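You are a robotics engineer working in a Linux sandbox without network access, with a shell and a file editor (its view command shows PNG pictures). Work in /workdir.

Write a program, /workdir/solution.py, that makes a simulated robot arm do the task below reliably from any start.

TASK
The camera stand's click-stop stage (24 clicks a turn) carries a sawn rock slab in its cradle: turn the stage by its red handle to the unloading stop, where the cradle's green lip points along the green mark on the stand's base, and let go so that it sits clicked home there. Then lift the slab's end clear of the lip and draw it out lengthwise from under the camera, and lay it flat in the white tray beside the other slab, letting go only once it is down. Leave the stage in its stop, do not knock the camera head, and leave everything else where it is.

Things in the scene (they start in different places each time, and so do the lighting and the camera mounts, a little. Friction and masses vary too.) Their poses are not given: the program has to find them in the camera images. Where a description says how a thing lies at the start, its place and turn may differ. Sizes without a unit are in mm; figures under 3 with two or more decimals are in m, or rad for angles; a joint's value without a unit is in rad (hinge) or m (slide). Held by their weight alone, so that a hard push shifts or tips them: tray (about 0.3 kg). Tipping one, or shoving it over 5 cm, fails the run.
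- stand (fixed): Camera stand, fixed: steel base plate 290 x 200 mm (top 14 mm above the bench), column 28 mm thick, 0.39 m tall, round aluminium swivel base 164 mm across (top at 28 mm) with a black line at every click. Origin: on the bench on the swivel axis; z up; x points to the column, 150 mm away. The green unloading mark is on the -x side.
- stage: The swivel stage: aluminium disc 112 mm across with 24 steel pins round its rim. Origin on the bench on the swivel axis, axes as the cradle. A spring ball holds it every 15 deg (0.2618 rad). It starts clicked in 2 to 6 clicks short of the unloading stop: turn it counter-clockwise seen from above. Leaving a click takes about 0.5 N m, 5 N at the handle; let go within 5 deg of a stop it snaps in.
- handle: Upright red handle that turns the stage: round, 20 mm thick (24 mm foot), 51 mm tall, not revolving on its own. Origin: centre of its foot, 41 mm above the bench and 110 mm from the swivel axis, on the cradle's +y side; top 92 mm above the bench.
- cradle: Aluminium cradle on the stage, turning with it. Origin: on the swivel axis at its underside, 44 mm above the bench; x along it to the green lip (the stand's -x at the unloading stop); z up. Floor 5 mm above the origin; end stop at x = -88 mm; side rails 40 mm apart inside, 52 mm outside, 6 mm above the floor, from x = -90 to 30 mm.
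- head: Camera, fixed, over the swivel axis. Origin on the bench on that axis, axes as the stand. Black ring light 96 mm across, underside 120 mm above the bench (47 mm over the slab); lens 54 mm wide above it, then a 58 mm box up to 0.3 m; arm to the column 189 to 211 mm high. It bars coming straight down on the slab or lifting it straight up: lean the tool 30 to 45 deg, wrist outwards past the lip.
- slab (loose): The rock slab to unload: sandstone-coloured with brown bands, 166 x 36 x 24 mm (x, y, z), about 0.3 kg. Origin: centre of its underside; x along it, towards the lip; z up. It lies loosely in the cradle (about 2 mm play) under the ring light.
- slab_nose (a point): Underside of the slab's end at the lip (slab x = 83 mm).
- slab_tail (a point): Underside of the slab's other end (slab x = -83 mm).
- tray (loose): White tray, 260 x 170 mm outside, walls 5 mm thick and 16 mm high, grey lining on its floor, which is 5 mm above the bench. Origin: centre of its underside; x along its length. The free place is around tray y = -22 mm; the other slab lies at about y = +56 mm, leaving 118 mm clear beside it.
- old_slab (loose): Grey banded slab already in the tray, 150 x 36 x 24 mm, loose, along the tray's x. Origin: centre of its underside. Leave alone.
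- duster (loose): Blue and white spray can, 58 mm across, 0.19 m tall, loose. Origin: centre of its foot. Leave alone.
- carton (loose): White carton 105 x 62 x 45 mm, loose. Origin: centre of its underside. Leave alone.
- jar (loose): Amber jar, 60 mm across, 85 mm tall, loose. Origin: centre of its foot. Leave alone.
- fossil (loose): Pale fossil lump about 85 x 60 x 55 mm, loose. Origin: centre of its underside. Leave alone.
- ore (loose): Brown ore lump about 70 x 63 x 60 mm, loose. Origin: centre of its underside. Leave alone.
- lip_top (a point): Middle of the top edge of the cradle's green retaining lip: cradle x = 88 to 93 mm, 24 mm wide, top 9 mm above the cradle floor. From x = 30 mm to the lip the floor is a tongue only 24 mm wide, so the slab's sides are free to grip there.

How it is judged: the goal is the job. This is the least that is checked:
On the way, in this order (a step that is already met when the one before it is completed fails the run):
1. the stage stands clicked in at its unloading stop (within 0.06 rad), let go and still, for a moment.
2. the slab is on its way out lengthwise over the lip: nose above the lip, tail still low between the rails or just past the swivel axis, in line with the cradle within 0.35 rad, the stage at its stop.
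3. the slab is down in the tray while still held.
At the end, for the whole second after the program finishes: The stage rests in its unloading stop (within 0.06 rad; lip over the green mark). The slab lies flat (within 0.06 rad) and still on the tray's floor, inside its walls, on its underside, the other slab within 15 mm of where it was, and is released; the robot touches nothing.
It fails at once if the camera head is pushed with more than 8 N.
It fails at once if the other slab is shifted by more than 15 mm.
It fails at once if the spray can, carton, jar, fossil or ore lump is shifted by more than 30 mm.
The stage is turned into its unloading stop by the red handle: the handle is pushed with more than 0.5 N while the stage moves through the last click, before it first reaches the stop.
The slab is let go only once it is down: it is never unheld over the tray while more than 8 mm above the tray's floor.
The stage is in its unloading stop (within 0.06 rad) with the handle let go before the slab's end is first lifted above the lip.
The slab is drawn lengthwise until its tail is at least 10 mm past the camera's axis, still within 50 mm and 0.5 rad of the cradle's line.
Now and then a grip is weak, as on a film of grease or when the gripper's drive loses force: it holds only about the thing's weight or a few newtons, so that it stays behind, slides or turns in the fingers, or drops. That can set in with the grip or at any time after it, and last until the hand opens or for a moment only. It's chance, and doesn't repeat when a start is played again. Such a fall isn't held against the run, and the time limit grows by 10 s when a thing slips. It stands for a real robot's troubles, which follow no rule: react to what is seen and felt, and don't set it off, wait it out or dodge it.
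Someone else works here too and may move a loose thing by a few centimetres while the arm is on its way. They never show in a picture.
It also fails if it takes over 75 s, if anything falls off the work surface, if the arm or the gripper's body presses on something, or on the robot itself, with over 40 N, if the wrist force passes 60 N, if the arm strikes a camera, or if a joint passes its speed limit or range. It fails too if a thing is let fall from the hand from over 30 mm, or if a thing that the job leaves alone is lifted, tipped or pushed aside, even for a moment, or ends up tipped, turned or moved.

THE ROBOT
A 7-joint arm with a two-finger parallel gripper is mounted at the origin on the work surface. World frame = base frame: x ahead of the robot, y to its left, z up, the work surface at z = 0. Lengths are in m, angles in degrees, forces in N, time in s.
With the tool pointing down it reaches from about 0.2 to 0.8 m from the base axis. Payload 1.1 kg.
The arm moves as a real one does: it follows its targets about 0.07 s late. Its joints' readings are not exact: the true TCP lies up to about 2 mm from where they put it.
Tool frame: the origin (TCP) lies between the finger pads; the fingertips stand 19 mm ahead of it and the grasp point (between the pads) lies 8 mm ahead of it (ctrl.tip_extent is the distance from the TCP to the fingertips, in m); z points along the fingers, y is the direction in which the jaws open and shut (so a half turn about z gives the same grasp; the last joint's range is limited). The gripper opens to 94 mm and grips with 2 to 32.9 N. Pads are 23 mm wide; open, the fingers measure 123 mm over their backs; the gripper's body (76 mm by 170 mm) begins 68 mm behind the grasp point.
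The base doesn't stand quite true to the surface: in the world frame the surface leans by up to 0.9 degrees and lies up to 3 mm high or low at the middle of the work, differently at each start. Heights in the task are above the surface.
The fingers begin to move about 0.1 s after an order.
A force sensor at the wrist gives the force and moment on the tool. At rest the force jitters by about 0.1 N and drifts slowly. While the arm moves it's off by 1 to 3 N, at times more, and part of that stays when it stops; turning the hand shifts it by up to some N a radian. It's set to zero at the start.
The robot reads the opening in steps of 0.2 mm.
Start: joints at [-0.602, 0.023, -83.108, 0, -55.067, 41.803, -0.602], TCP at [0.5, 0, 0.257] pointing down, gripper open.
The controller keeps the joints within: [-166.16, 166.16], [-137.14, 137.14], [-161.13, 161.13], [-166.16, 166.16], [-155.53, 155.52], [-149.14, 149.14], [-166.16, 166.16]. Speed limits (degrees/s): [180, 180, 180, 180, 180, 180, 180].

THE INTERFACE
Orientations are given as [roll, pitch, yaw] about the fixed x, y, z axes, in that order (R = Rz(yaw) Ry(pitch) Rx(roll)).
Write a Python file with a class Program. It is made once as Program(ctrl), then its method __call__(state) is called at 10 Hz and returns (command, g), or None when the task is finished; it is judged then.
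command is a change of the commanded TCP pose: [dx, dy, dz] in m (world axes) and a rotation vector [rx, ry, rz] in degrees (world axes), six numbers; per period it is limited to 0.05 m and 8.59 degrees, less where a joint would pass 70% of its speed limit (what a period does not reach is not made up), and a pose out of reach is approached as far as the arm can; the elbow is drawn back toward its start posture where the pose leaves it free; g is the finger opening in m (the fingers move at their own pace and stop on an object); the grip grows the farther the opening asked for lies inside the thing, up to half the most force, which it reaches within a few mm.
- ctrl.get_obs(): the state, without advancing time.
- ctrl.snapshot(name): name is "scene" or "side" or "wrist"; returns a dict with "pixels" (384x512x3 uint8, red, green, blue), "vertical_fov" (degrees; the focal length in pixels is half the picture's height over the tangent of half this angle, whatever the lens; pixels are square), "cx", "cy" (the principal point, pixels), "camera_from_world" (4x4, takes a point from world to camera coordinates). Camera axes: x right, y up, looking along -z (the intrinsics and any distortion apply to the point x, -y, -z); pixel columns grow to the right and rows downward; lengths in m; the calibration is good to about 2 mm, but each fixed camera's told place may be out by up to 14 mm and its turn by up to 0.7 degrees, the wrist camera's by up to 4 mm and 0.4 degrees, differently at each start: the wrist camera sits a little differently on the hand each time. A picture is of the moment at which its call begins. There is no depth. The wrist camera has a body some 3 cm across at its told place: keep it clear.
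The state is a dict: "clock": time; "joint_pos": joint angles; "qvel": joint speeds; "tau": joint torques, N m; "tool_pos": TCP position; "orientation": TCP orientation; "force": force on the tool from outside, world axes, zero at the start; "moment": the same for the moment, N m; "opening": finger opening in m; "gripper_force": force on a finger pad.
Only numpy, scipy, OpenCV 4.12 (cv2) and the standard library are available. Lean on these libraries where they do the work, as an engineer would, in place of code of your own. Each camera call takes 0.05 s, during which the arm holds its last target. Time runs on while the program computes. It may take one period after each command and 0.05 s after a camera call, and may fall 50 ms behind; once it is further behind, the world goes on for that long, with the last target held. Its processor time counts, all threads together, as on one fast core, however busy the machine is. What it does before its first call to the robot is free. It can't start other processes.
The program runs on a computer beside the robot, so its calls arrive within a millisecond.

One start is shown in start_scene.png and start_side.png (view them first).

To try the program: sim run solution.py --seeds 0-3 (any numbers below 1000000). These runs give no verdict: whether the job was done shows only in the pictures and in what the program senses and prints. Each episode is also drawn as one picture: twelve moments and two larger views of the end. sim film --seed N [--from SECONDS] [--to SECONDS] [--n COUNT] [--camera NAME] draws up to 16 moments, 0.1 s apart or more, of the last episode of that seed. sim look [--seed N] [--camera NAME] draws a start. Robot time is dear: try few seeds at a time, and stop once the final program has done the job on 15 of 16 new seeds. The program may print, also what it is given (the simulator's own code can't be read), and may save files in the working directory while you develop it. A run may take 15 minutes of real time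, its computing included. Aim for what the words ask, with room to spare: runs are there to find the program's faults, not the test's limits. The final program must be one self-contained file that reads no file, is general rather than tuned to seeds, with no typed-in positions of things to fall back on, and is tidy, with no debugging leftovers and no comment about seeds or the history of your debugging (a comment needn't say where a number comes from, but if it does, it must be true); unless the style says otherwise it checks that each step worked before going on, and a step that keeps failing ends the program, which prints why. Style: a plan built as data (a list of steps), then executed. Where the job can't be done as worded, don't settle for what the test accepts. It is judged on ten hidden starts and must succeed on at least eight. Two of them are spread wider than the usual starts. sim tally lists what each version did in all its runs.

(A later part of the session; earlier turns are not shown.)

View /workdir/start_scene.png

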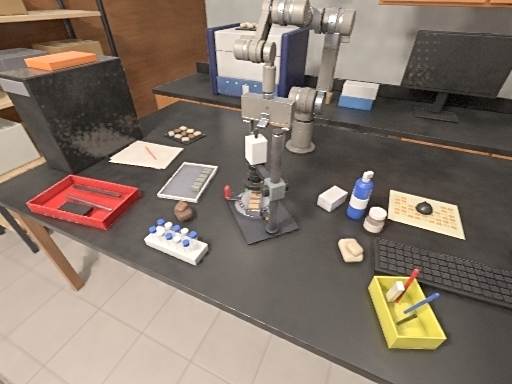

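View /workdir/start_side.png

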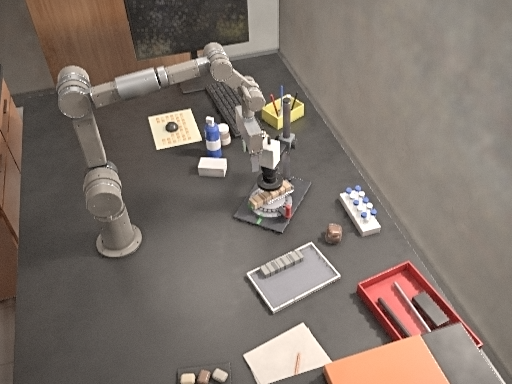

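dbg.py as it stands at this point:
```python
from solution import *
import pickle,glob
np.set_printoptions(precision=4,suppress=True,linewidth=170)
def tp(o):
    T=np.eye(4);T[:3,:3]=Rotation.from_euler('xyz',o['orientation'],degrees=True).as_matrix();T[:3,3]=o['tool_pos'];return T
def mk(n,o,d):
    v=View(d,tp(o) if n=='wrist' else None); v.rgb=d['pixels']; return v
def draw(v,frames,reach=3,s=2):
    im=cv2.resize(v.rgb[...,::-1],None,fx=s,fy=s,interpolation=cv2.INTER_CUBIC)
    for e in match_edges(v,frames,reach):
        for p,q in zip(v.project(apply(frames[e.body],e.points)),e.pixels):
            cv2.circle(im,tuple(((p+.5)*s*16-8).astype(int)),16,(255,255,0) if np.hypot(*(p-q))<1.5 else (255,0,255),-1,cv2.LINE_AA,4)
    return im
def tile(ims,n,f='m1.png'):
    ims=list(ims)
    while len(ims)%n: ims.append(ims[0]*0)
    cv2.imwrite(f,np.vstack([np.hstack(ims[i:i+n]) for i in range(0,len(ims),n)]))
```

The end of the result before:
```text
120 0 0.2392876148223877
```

```bash
cd /workdir; cat > t7.py <<'E'
from dbg import *
L=pickle.load(open(glob.glob('d/r_1799225632_52377*')[0],'rb'));x=L['fits'][1][2]
for f in glob.glob('d/p_*'):
    D=pickle.load(open(f,'rb'))
    if int(abs(D['side']['camera_from_world'][0,3])*1e5)==52377 or abs(D['side']['camera_from_world']-L['shots'][0][0]['camera_from_world']).max()<1e-6:
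        a=D['side']['pixels'][140:230,220:330];b=L['shots'][0][0]['pixels'][140:230,220:330]
        tile([cv2.resize(i[...,::-1],None,fx=5,fy=5,interpolation=2) for i in(a,b)],2)
E
python3 t7.py; sed -n '/^def slab_in_cradle/,$p' solution.py | head -c 29000
```

View /workdir/m1.png

```text
def slab_in_cradle(stage, x, y=0.0, skew=0.0):
    """Pose of the slab resting in the cradle with its middle at x: flat behind the lip, or
    with its underside on the lip once it has been drawn further."""
    tail = x - SLAB_HALF
    rise = np.arctan2(LIP_HEIGHT, max(LIP_X - tail, 0.05)) if x > 0.009 else 0.0
    return (stage @ shift(tail, y, CRADLE_FLOOR) @ pitched(-rise) @ shift(SLAB_HALF)
            @ yawed(skew))


def slab_on_draw(stage, tail):
    """Pose of the held slab when its tail is at x = `tail`: nose over the lip, tail kept low."""
    stations = (-0.075, -0.05, 0.0, 0.045, DRAWN_TAIL)
    height = np.interp(tail, stations, (0.002, 0.003, 0.005, 0.012, 0.017))
    rise = np.interp(tail, stations, rad([5.5, 6, 6, 3, 0]))
    return stage @ shift(tail, 0, CRADLE_FLOOR + height) @ pitched(-rise) @ shift(SLAB_HALF)


def stand_scene(x, view):
    """x: stand position (3), lean (2) and yaw; wrist camera shift (3) and turn (3);
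    the angle by which the stage is short of its stop; the slab's x, y and skew in the cradle."""
    stand = pose(x[:3], (x[3], x[4], 0)) @ yawed(x[5])
    stage = stand @ yawed(np.pi - x[12])
    frames = {"stand": stand, "stage": stage, "slab": slab_in_cradle(stage, *x[13:])}
    return pose(x[6:9], x[9:12]) @ view.told, frames


def fit_body(views, body, guess, spread, reaches, others=None):
    """Refine one body's pose (shift, then turn, in its own axes) in calibrated views."""
    def scene(x, view):
        return view.camera, {**(others or {}), body: guess @ pose(x[:3], x[3:])}
    x, share = fit(views, scene, np.zeros(6), spread, reaches, only=body)
    return guess @ pose(x[:3], x[3:]), share.get(body, 0.0)


def likeliest_slab(view, poses):
    """Index of the pose whose outline best parts slab colour from the rest; near ties go to
    the earlier one."""
    warm, scores = view.tinge("warm"), []
    for slab in poses:
        points, normals = outline(view, slab, MODELS["slab"][0])
        pixels = view.project(apply(slab, points))
        inner, outer = (map_coordinates(warm, (pixels + d * normals).T[::-1], order=1) for d in (-4, 4))
        scores.append((inner - outer).sum())
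    return int(np.argmax(np.array(scores) > max(scores) - 2))


# ------------------------------------------------------------------ motion


class Trouble(Exception):
    """A step did not do what it should."""


class Arm:
    """Motions, written as generators that yield one command per control period."""

    PERIOD = 0.1
    SMOOTHING = 4
    JOINT_SPEED = 90  # degrees/s; a glide slows down beyond this

    def __init__(self, ctrl):
        self.ctrl = ctrl
        self.state = ctrl.get_obs()
        self.target = self.hand()
        self.way = way_of(self.target)
        self.jaws = self.state["opening"]
        self.correction = np.eye(4)

    def hand(self):
        T = pose(self.state["tool_pos"])
        T[:3, :3] = Rotation.from_euler("xyz", self.state["orientation"], degrees=True).as_matrix()
        return T

    def force(self):
        return np.array(self.state["force"])

    def look(self, name):
        if name != "wrist":
            return View(self.ctrl.snapshot(name))
        self.state = self.ctrl.get_obs()
        return View(self.ctrl.snapshot(name), self.hand(), self.correction)

    def command(self, w):
        T = hand_pose(w)
        change = np.r_[T[:3, 3] - self.target[:3, 3], np.degrees(turn_between(self.target, T))]
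        self.target, self.way = T, np.array(w)
        return change, self.jaws

    def wait(self, periods):
        for _ in range(periods):
            yield self.command(self.way)

    def settle(self):
        for i in range(6):
            yield self.command(self.way)
            if i and np.abs(self.state["qvel"]).max() < 1.0:
                return

    def glide(self, *ways, speed=0.25, turn=rad(58), until=None, most=15.0):
        """Move smoothly through `ways`, at one speed or one for each leg. Stops and returns True
        as soon as until() holds; an unexpected force of more than `most` N is Trouble."""
        knots = np.array([self.way, *ways])
        legs = np.diff(knots, axis=0)
        lasts = np.maximum(np.linalg.norm(legs[:, :3], axis=1) / np.asarray(speed),
                           np.linalg.norm(legs[:, 3:], axis=1) / turn)
        times = np.r_[0, np.cumsum(lasts + 1e-6)]
        count = int(np.ceil(times[-1] / self.PERIOD))
        ticks = np.arange(2 - self.SMOOTHING, count + self.SMOOTHING) * times[-1] / count
        window = np.full(self.SMOOTHING, 1 / self.SMOOTHING)
        path = np.array([np.convolve(np.interp(ticks, times, k), window, "valid") for k in knots.T])
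        rest, trail, at, pace = self.force(), [self.way] * 2, -1.0, 1.0
        while at < path.shape[1] - 1:
            fastest = np.abs(self.state["qvel"]).max() + 1
            pace = np.clip(pace * self.JOINT_SPEED / fastest, 0.4, min(pace + 0.1, 1))
            at += pace
            trail.append([np.interp(at, np.arange(len(p)), p) for p in path])
            yield self.command(trail[-1])
            if until and until():
                return True
            force = self.force()
            if np.linalg.norm(force - rest) > most and np.linalg.norm(force) > np.linalg.norm(rest):
                yield self.command(trail[-3])
                raise Trouble("the hand met something in its way")
        return False

    def lag(self):
        """How far the hand is from its target, counting a degree as 3 mm."""
        hand = self.hand()
        return max(np.linalg.norm(hand[:3, 3] - self.target[:3, 3]),
                   0.003 * np.degrees(np.linalg.norm(turn_between(hand, self.target))))

    def catch_up(self, within):
        for i in range(10):
            yield self.command(self.way)
            if i and self.lag() < within and np.abs(self.state["qvel"]).max() < 4:
                return True
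        return False

    def go(self, *ways, within=0.002, **options):
        """Glide through free space and arrive, making up whatever the arm fell short by."""
        yield from self.glide(*ways, **options)
        for _ in range(2):
            if (yield from self.catch_up(within)):
                return
            self.target, self.way = self.hand(), way_of(self.hand())
            yield from self.glide(ways[-1], speed=0.06, turn=rad(25))
        if not (yield from self.catch_up(0.006)):
            raise Trouble("the arm cannot reach the pose")

    def open(self, width):
        self.jaws = width
        for _ in range(15):
            yield self.command(self.way)
            if self.state["opening"] > width - 0.003:
                return
        raise Trouble("the fingers did not open")

    def close_on(self, width, squeeze):
        """Close on a thing `width` thick, giving way sideways so as not to push it."""
        self.jaws = width + 0.008
        for _ in range(10):
            yield self.command(self.way)
            if self.state["opening"] < width + 0.011:
                break
        rest, across = self.force(), level(self.way[3] + np.pi / 2)
        for self.jaws in np.r_[np.arange(width + 0.005, width - 0.002, -0.0015), [squeeze] * 4]:
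            push = (self.force() - rest) @ across
            give = np.sign(push) * np.clip((abs(push) - 1.0) * 0.0002, 0, 0.001)
            yield self.command(moved(self.way, give * across))
        if abs(self.state["opening"] - width) > 0.004:
            raise Trouble("the fingers closed to %.0f mm" % (1000 * self.state["opening"]))
        if self.state["gripper_force"] < 6:
            raise Trouble("the grip is weak")

    def lower_until_supported(self, depth, press, speed=0.015, also=None):
        """Go down by at most `depth` until the load has eased by `press` N."""
        rest = self.force()[2]

        def supported():
            return self.force()[2] - rest > press or bool(also and also())
        touched = yield from self.glide(moved(self.way, (0, 0, -depth)), speed=speed,
                                        until=supported, most=25.0)
        if touched:
            yield self.command(moved(self.way, (0, 0, speed * self.PERIOD)))
        return touched


# ------------------------------------------------------------------- steps

HANDLE_GRIP_HEIGHT = 0.076
OVER_HANDLE = 0.128
CLEAR_RADIUS = 0.19       # this far from the swivel axis the hand can turn without touching the head
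NEAREST_GRIP = 0.042      # the ring light keeps the fingers this far from the swivel axis
REGRIP_X = 0.060          # where the slab's middle is brought, still behind the lip
END_GRIP_HEIGHT = 0.017   # above the slab's underside
GRIP_HEIGHT = 0.021       # higher, so that the slab meets the tray before the leaning fingertips do
CARRY_HEIGHT = 0.048
STOP_TOLERANCE = 0.03
SLAB_JAWS = 0.060
NARROW_JAWS = 0.048


class Job:
    """What is known of the scene, and the steps that the plan is made of."""

    def __init__(self, arm):
        self.arm = arm
        self.x = None
        self.stand = self.stage = self.slab = self.tray = None
        self.side_error = np.zeros(3)
        self.side_handle = self.cradle_view = None
        self.grip = None
        self.unseen = False

    # -- helpers

    def adopt(self, x, view):
        """Take over a fit of the stand; a slab in the cradle goes along with the stage."""
        frames = stand_scene(x, view)[1]
        if self.slab is None:
            self.slab = frames["slab"]
        elif self.in_cradle():
            self.slab = frames["stage"] @ inv(self.stage) @ self.slab
        self.x, self.stand, self.stage = x, frames["stand"], frames["stage"]
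        self.arm.correction = pose(x[6:9], x[9:12])
        return frames["slab"]

    def round_stand(self, goal, radius=CLEAR_RADIUS):
        """Ways that lead to `goal` round the robot's side of the stand, well clear of its head."""
        axis = self.stage[:3, 3] * (1, 1, 0)
        front = np.arctan2(-axis[1], -axis[0])
        ends = np.array([self.arm.way, goal])
        offsets = ends[:, :2] - axis[:2]
        radii = np.maximum(np.linalg.norm(offsets, axis=1), radius)
        bearings = wrap(np.arctan2(offsets[:, 1], offsets[:, 0]) - front)
        ways = []
        for t in np.linspace(0, 1, 7):
            mix = np.array([1 - t, t])
            w = mix @ ends
            w[:2] = (axis + (mix @ radii) * level(front + mix @ bearings))[:2]
            ways.append(w)
        return ways + [goal]

    def handle_way(self, short, radius, z):
        """Upright hand on the handle's bearing: jaws along its path, wrist camera outwards."""
        point = apply(self.stand @ yawed(np.pi - short), (0, radius, z))
        azimuth = wrap(heading(self.stand) - np.pi / 2 - short + np.pi / 2) - np.pi / 2
        wrist_limit = np.arctan2(point[1], point[0]) - rad(150)
        return way(point, max(azimuth, wrist_limit), 0.0)

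    def short_at(self, point):
        """The angle by which a handle standing at `point` is short of the stop."""
        x, y, _ = apply(inv(self.stand), point)
        return wrap(-np.pi / 2 - np.arctan2(y, x))

    def handle_short(self, view):
        """The same for the handle as it is seen; None if it is not seen."""
        for place in red_uprights(view):
            place = place - (self.side_error if view.hand is None else 0)
            if abs(np.linalg.norm(place[:2] - self.stand[:2, 3]) - HANDLE_RADIUS) < 0.025:
                return self.short_at(place)
        return None

    def in_cradle(self):
        x, y, z = apply(inv(self.stage) @ self.slab, (-SLAB_HALF, 0, 0))
        return x < 0.06 and abs(y) < 0.03 and z > CRADLE_FLOOR - 0.006

    def slab_x(self):
        return apply(inv(self.stage), self.slab[:3, 3])[0]

    def middle_is_covered(self):
        return self.in_cradle() and self.slab_x() < NEAREST_GRIP - 0.004

    def is_holding(self):
        return self.grip is not None

    def slab_was_moved(self):
        return self.unseen

    def note_grip(self, hand, slab):
        """Note the slab's pose in the hand; the jaws centre and square it."""
        facing = yawed(way_of(hand)[3] + np.pi)
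        self.grip = inv(hand) @ pose(slab[:3, 3]) @ facing @ pitched(-tilt(slab))
        self.grip[1, 3] = 0.0

    def holding(self, slab):
        """The hand's way that puts the held slab at the pose `slab`."""
        return way_of(slab @ inv(self.grip))

    def slab_is_lost(self):
        state = self.arm.state
        return state["opening"] < SLAB_WIDTH - 0.006 or state["gripper_force"] < 0.3

    def move_slab(self, *slabs, **options):
        lost = yield from self.arm.glide(*map(self.holding, slabs), until=self.slab_is_lost,
                                         **options)
        if not lost:
            yield from self.arm.settle()
        self.slab = self.arm.hand() @ self.grip
        if self.slab_is_lost():
            raise Trouble("the slab slipped out of the fingers")

    def check_hold(self, view, others):
        """See how the slab sits in the fingers now."""
        expected = view.hand @ self.grip
        guesses = [expected @ shift(x) for x in sorted(np.arange(-0.04, 0.041, 0.004), key=abs)]
        seen, share = fit_body([view], "slab", guesses[likeliest_slab(view, guesses)],
                               (0.01, 0.003, 0.004, 0.003, 0.1, 0.01), (10, 6, 3), others)
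        slip = inv(expected) @ seen
        if share < 0.5 or np.linalg.norm(slip[:3, 3]) > 0.02 or abs(tilt(slip)) > rad(8):
            raise Trouble("the slab has slipped in the fingers")
        self.slab = seen
        if abs(tilt(slip)) > rad(3):
            self.note_grip(view.hand, seen)

    # -- the stand and its stage

    def find_stand_and_tray(self):
        arm = self.arm
        if arm.way[2] < 0.3:
            up = moved(arm.way, (0, 0, 0.12))
            yield from arm.glide(up, moved(up, (-0.06, 0, 0)))
        yield from arm.settle()
        side = arm.look("side")
        self.stage, score = spot_stage(side)
        self.side_handle = None if score < 0.45 else apply(self.stage, (0, HANDLE_RADIUS, 0))
        if score < 0.45:
            self.stage, score = max((spot_stage(arm.look(name)) for name in ("scene", "wrist")),
                                    key=lambda found: found[1])
        if score < 0.45:
            raise Trouble("the stage is not to be seen")
        tray, score = spot_tray(side, self.stage[:3, 3], 0.7, rad(np.arange(0, 180, 4)), 0.005, {})
        if score < 0.3:
            raise Trouble("the tray is not to be seen")
        self.tray = with_old_slab_on_left(side, tray)

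    def survey_stand(self):
        """Fit the stand, and the wrist camera's seat, to two views a quarter turn apart."""
        arm, axis = self.arm, self.stage[:3, 3]
        bearing = np.arctan2(axis[1], axis[0])
        views = []
        for turn, radius, z, lean in ((0, 0.185, 0.33, 18), (80, 0.24, 0.22, 40)):
            azimuth = bearing + rad(turn)
            goal = way(axis - radius * level(azimuth) + (0, 0, z), azimuth, rad(lean))
            yield from arm.go(*self.round_stand(goal, radius=0.17), speed=0.3, within=0.005)
            views.append(arm.look("wrist"))
        stage, score = spot_stage(views[1])
        if score < 0.35 or np.linalg.norm(stage[:3, 3] - axis) > 0.09:
            raise Trouble("the wrist camera does not see the stage")
        x = np.r_[stage[:3, 3], 0, 0, heading(stage) + np.pi, np.zeros(10)]
        spread = np.r_[0.02, 0.02, 0.003, 0.008, 0.008, 0.1, [0.0025] * 3, [0.004] * 3,
                       0.006, 0.003, 0.0012, 0.01]
        mean = x.copy()
        x, _ = fit(views, stand_scene, x, spread, (12, 6))
        short = angle_to_mark(views, stand_scene(x, views[0])[1])
        if short is None:
            raise Trouble("the green mark is not to be seen")
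        click = round(short / CLICK) * CLICK
        if abs(short - click) < rad(3.5):  # so near a click, the stage has snapped into it
            short = click
        for v in (x, mean):
            v[[5, 12]] += short
        x, share = fit(views, stand_scene, x, spread, (4, 2), mean)
        if min(share.get(body, 0) for body in ("stand", "stage")) < 0.5:
            raise Trouble("the stand's model does not fit the pictures")
        self.adopt(x, views[0])
        if self.side_handle is not None:
            self.side_error = (self.side_handle - apply(self.stage, (0, HANDLE_RADIUS, 0))) * (1, 1, 0)
            self.tray = pose(-self.side_error) @ self.tray
        print("the stage is %.1f clicks short of its stop" % (x[12] / CLICK))

    def grip_handle(self):
        arm, short = self.arm, self.x[12]
        arm.jaws = 0.055
        over = self.handle_way(short, HANDLE_RADIUS, OVER_HANDLE)
        yield from arm.go(*self.round_stand(over), speed=0.3, turn=rad(72), within=0.005)
        yield from arm.go(self.handle_way(short, HANDLE_RADIUS, HANDLE_GRIP_HEIGHT),
                          speed=0.1, most=8.0)
        yield from arm.close_on(0.020, 0.015)

    def turn_stage(self):
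        """Follow the arc. The arm gives under the load, so finish on its measured position."""
        arm = self.arm
        arc = [self.handle_way(short, HANDLE_RADIUS, HANDLE_GRIP_HEIGHT)
               for short in np.linspace(self.x[12], 0, 25)]
        yield from arm.glide(*arc[1:], speed=0.05, most=32.0)
        yield from arm.wait(2)
        lead = 0.0
        for _ in range(25):
            short = self.short_at(arm.hand()[:3, 3])
            if abs(short) < rad(0.4):
                return
            lead = np.clip(lead + 0.25 * short, -rad(10), rad(10))
            yield arm.command(self.handle_way(-lead, HANDLE_RADIUS, HANDLE_GRIP_HEIGHT))
        raise Trouble("the handle stays %.0f deg short of the stop" % np.degrees(short))

    def release_handle(self):
        arm = self.arm
        here = way_of(arm.hand())
        arm.jaws = 0.075
        yield from arm.wait(3)
        if arm.state["opening"] < 0.035:
            yield from arm.open(0.075)
        yield from arm.glide(moved(here, (0, 0, OVER_HANDLE + 0.005 - here[2])), speed=0.15)

    def view_cradle(self):
        """Look at the cradle from beyond the mark and refit the stage, and the slab if it is in it."""
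        arm = self.arm
        goal = way(apply(self.stand, (-0.205, -0.015, 0.165)), wrap(heading(self.stand)), rad(33))
        in_front = abs(wrap(arm.way[3] - goal[3])) < rad(25)
        yield from arm.go(*([goal] if in_front else self.round_stand(goal)), speed=0.28, within=0.004)
        view = self.cradle_view = arm.look("wrist")
        short = self.handle_short(view)
        if short is None:
            short = self.handle_short(arm.look("side"))
        if short is None:
            raise Trouble("the handle is not to be seen")
        stage = self.stand @ yawed(np.pi - short)
        places = np.r_[0, np.arange(0.016, 0.09, 0.004)] if self.unseen else self.x[13:14]
        place = places[likeliest_slab(view, [slab_in_cradle(stage, at) for at in places])]
        spread = np.r_[0.002, 0.002, 0.001, 0.002, 0.002, 0.004, [1e-4] * 6, 0.1, 0.005, 0.0015, 0.01]
        x, share = fit([view], stand_scene, np.r_[self.x[:12], short, place, 0, 0], spread, (12, 6, 3))
        if share.get("stage", 0) < 0.4:
            raise Trouble("the stage's model does not fit the picture")
        slab = self.adopt(x, view)
        if share.get("slab", 0) > 0.7:
            self.slab, self.unseen = slab, False

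    def check_stop(self):
        view = self.cradle_view
        short = angle_to_mark([view], stand_scene(self.x, view)[1])
        if short is None:
            raise Trouble("the green mark is not to be seen")
        x = self.x.copy()
        x[[5, 12]] += short - x[12]
        self.adopt(x, view)
        if abs(short) > STOP_TOLERANCE:
            raise Trouble("the stage stands %.1f deg short of its stop" % np.degrees(short))
        print("the lip points %.1f deg from the mark" % abs(np.degrees(short)))
        yield from ()

    # -- the slab

    def take(self, w, jaws):
        arm = self.arm
        arm.jaws = jaws
        yield from arm.go(backed_off(w, 0.09), backed_off(w, 0.03), w, speed=(0.25, 0.18, 0.07), most=8.0)
        yield from arm.close_on(SLAB_WIDTH, 0.0)
        self.note_grip(arm.hand(), self.slab)

    def grip_slab_end(self):
        point = apply(self.slab, (NEAREST_GRIP - self.slab_x(), 0, END_GRIP_HEIGHT))
        yield from self.take(way(point, wrap(heading(self.slab) + np.pi), rad(45)), SLAB_JAWS)

    def pull_over_lip(self):
        """Lift the nose over the lip, draw until the slab's middle can be gripped, and rest it."""
        tails = np.linspace(self.slab_x(), REGRIP_X, 6) - SLAB_HALF
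        slabs = [shift(z=0.003) @ self.slab] + [slab_on_draw(self.stage, t) for t in tails]
        yield from self.move_slab(*slabs, speed=[0.015] + [0.05] * len(tails), turn=rad(12), most=14.0)
        yield from self.move_slab(shift(z=0.003) @ slab_in_cradle(self.stage, REGRIP_X),
                                  speed=0.03, turn=rad(12), most=12.0)
        yield from self.arm.lower_until_supported(0.009, 2.5, 0.012)

    def let_go(self):
        arm = self.arm
        if arm.state["opening"] > 0.02:
            yield from arm.open(max(NARROW_JAWS, arm.state["opening"]))
        self.grip, self.unseen = None, True
        yield from arm.glide(backed_off(arm.way, 0.045), speed=0.15)

    def put_down(self):
        """After trouble: set a slab that is still between the fingers down before letting go."""
        arm = self.arm
        if self.grip is not None and not self.slab_is_lost():
            self.slab = arm.hand() @ self.grip
            x, y, _ = apply(inv(self.stage), self.slab[:3, 3])
            if REGRIP_X + 0.005 < x < DRAWN_TAIL + SLAB_HALF + 0.005 and abs(y) < 0.008:
                rest = arm.force()
                tails = np.linspace(x, REGRIP_X, 5) - SLAB_HALF
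                yield from arm.glide(*(self.holding(slab_on_draw(self.stage, t)) for t in tails),
                                     speed=0.05, until=lambda: np.linalg.norm(arm.force() - rest) > 5)
                yield from arm.settle()
            yield from arm.lower_until_supported(arm.way[2] - 0.012, 4.0, 0.018, self.slab_is_lost)
            self.slab = arm.hand() @ self.grip
        yield from self.let_go()

    def find_slab(self):
        """Find the slab in the cradle or, if it fell, wherever it has come to rest."""
        self.unseen = True
        if np.linalg.norm((self.slab - self.stage)[:2, 3]) < 0.11:
            yield from self.view_cradle()
        if self.unseen:
            yield from self.find_fallen_slab()
            self.unseen = False

    def find_fallen_slab(self):
        arm, views = self.arm, []
        centre, along = self.slab[:3, 3] * (1, 1, 0), heading(self.slab)
        arm.jaws = SLAB_JAWS
        for turn in (70, 25):
            azimuth = np.arctan2(centre[1], centre[0]) + rad(turn)
            goal = way(centre - 0.14 * level(azimuth) + (0, 0, 0.21), azimuth, rad(24))
            yield from arm.go(*self.round_stand(goal)[:-1], speed=0.3, within=0.005)
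            views.append(arm.look("wrist"))
        others = {"stand": self.stand, "stage": self.stage}
        guesses = [spot_slab(views[0], centre, 0.13, z) for z in (0.003, 0.025, 0.047)]
        spread = (0.03, 0.03, 0.03, 0.06, 0.4, 0.2)
        fits = [fit_body(views, "slab", guess, spread, (24, 14, 7, 3), others)
                for guess, score in guesses if score > 0.25]
        slab, share = max(fits, key=lambda f: f[1], default=(None, 0))
        found = share > 0.55 and slab[2, 2] > 0.65
        if not found:
            slab, score = spot_slab(arm.look("side"), centre, 0.22, 0.005)
        if found or score > 0.35:
            self.slab = slab if np.cos(heading(slab) - along) > 0 else slab @ yawed(np.pi)
        if not found:
            raise Trouble("the slab is not to be seen lying on its underside")
        if np.linalg.norm((self.slab - self.tray)[:2, 3]) < 0.2:
            self.tray = self.seen_tray(views[1], default=self.tray)

    def finger_room(self, w, jaws):
        """Whether fingertips at `w` would be clear of the tray, the other slab and the stand."""
        sides = np.outer((-1, 1), (jaws / 2, jaws / 2 + 0.007, jaws / 2 + 0.014)).ravel()
        tips = apply(hand_pose(w), grid((-0.011, 0, 0.011), sides, (0.005, 0.019)))
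        bodies = {"tray": self.tray, "stand": self.stand, "stage": self.stage}
        return not any(part.contains(apply(inv(frame), tips), 0.002).any()
                       for body, frame in bodies.items() for part in MODELS[body] if not part.hollow)

    def grip_slab_middle(self):
        if self.middle_is_covered():
            raise Trouble("the slab's middle is still under the ring light")
        azimuth = wrap(heading(self.slab) + np.pi)
        if self.in_cradle() and tilt(self.slab) > -rad(3):
            point = apply(self.slab, (max(NEAREST_GRIP - self.slab_x(), 0), 0, GRIP_HEIGHT))
            lean = np.interp(self.slab_x(), (NEAREST_GRIP, REGRIP_X), rad([43, 36]))
            yield from self.take(way(point, azimuth, lean), SLAB_JAWS)
            return
        lean = np.clip(rad(32) - tilt(self.slab), rad(10), rad(52))
        ways = [way(apply(self.slab, (along, 0, GRIP_HEIGHT + up)), azimuth, lean)
                for along in (0, 0.01, -0.01, 0.02, -0.02, 0.03, -0.03) for up in (0, 0.004, 0.008)]
        clear = next((w for w in ways if self.finger_room(w, NARROW_JAWS)), None)
        if clear is None:
            raise Trouble("there is no room for the fingers beside the slab")
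        yield from self.take(clear, NARROW_JAWS)

    def draw_out(self):
        """Draw the slab lengthwise from under the camera; one that fell elsewhere is just lifted."""
        tail_x, tail_y, _ = apply(inv(self.stage) @ self.slab, (-SLAB_HALF, 0, 0))
        if self.in_cradle() and tilt(self.slab) > -rad(3):
            slabs = [slab_on_draw(self.stage, t) for t in np.linspace(tail_x, DRAWN_TAIL, 9)]
        else:
            near_stand = np.hypot(tail_x, tail_y) < 0.16
            out = max(DRAWN_TAIL - tail_x, 0) if near_stand else 0
            raised = shift(z=0.008) @ self.slab
            drawn = pose(out * level(heading(self.slab)) + (0, 0, 0.008)) @ raised
            height = max(drawn[2, 3], CRADLE_FLOOR + 0.017 if near_stand else CARRY_HEIGHT)
            slabs = [raised, drawn, shift(*drawn[:2, 3], height) @ yawed(heading(self.slab))]
        yield from self.move_slab(*slabs, speed=0.07, turn=rad(25), most=12.0)
        self.check_hold(self.arm.look("wrist"), {"stand": self.stand, "stage": self.stage})

    def free_place(self, height):
        """The slab's pose over the tray's free place, nose towards the robot."""
        x, y, z = apply(self.tray, (0, FREE_PLACE_Y, height))
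        yaw = heading(self.tray)
        return shift(x, y, z) @ yawed(yaw if level(yaw) @ (x, y, 0) < 0 else yaw + np.pi)

    def carry_to_tray(self):
        """Carry the slab low, and crosswise over the other slab, where a fall does least harm."""
        start, goal = self.slab, self.free_place(CARRY_HEIGHT)
        skew = np.clip(wrap(heading(start) - heading(goal)), -rad(35), rad(35))
        crossing = goal @ yawed(skew)
        back = (start - goal)[:2, 3]
        edge = goal[:2, 3] + back * min(0.11 / (np.linalg.norm(back) + 1e-6), 0.5)
        near = shift(*edge, start[2, 3]) @ yawed(heading(crossing))
        yield from self.move_slab(near, crossing, goal, speed=0.18, turn=rad(45), most=10.0)

    def aim_at_tray(self):
        """Find the tray afresh, since it may have been moved, and line the slab up over it."""
        for _ in range(4):
            view = self.arm.look("wrist")
            self.check_hold(view, {})
            self.tray = self.seen_tray(view)
            goal = self.free_place(CARRY_HEIGHT)
            if np.linalg.norm(goal[:2, 3] - self.slab[:2, 3]) < 0.010:
                return
            yield from self.move_slab(goal, speed=0.1, turn=rad(30), most=10.0)
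        raise Trouble("the tray does not stay in one place")

    def seen_tray(self, view, default=None):
        angles, covers = heading(self.tray) + rad(np.arange(-24, 25, 3)), {"slab": self.slab}
        for search in (0.08, 0.05, 0.02):
            guess, _ = spot_tray(view, self.tray[:3, 3], search, angles, 0.003, covers)
            tray, share = fit_body([view], "tray", guess, (0.01, 0.01, 0.004, 0.006, 0.006, 0.05),
                                   (7, 4, 2), covers)
            if share > 0.65:
                return tray
        if default is None:
            raise Trouble("the wrist camera does not see the tray")
        return default

    def lay_down(self):
        arm = self.arm
        yield from self.move_slab(self.free_place(0.035), self.free_place(TRAY_FLOOR + 0.010),
                                  speed=0.06, turn=rad(25), most=8.0)
        touched = yield from arm.lower_until_supported(0.020, 4.5, also=self.slab_is_lost)
        yield from arm.wait(2)
        self.slab = arm.hand() @ self.grip
```

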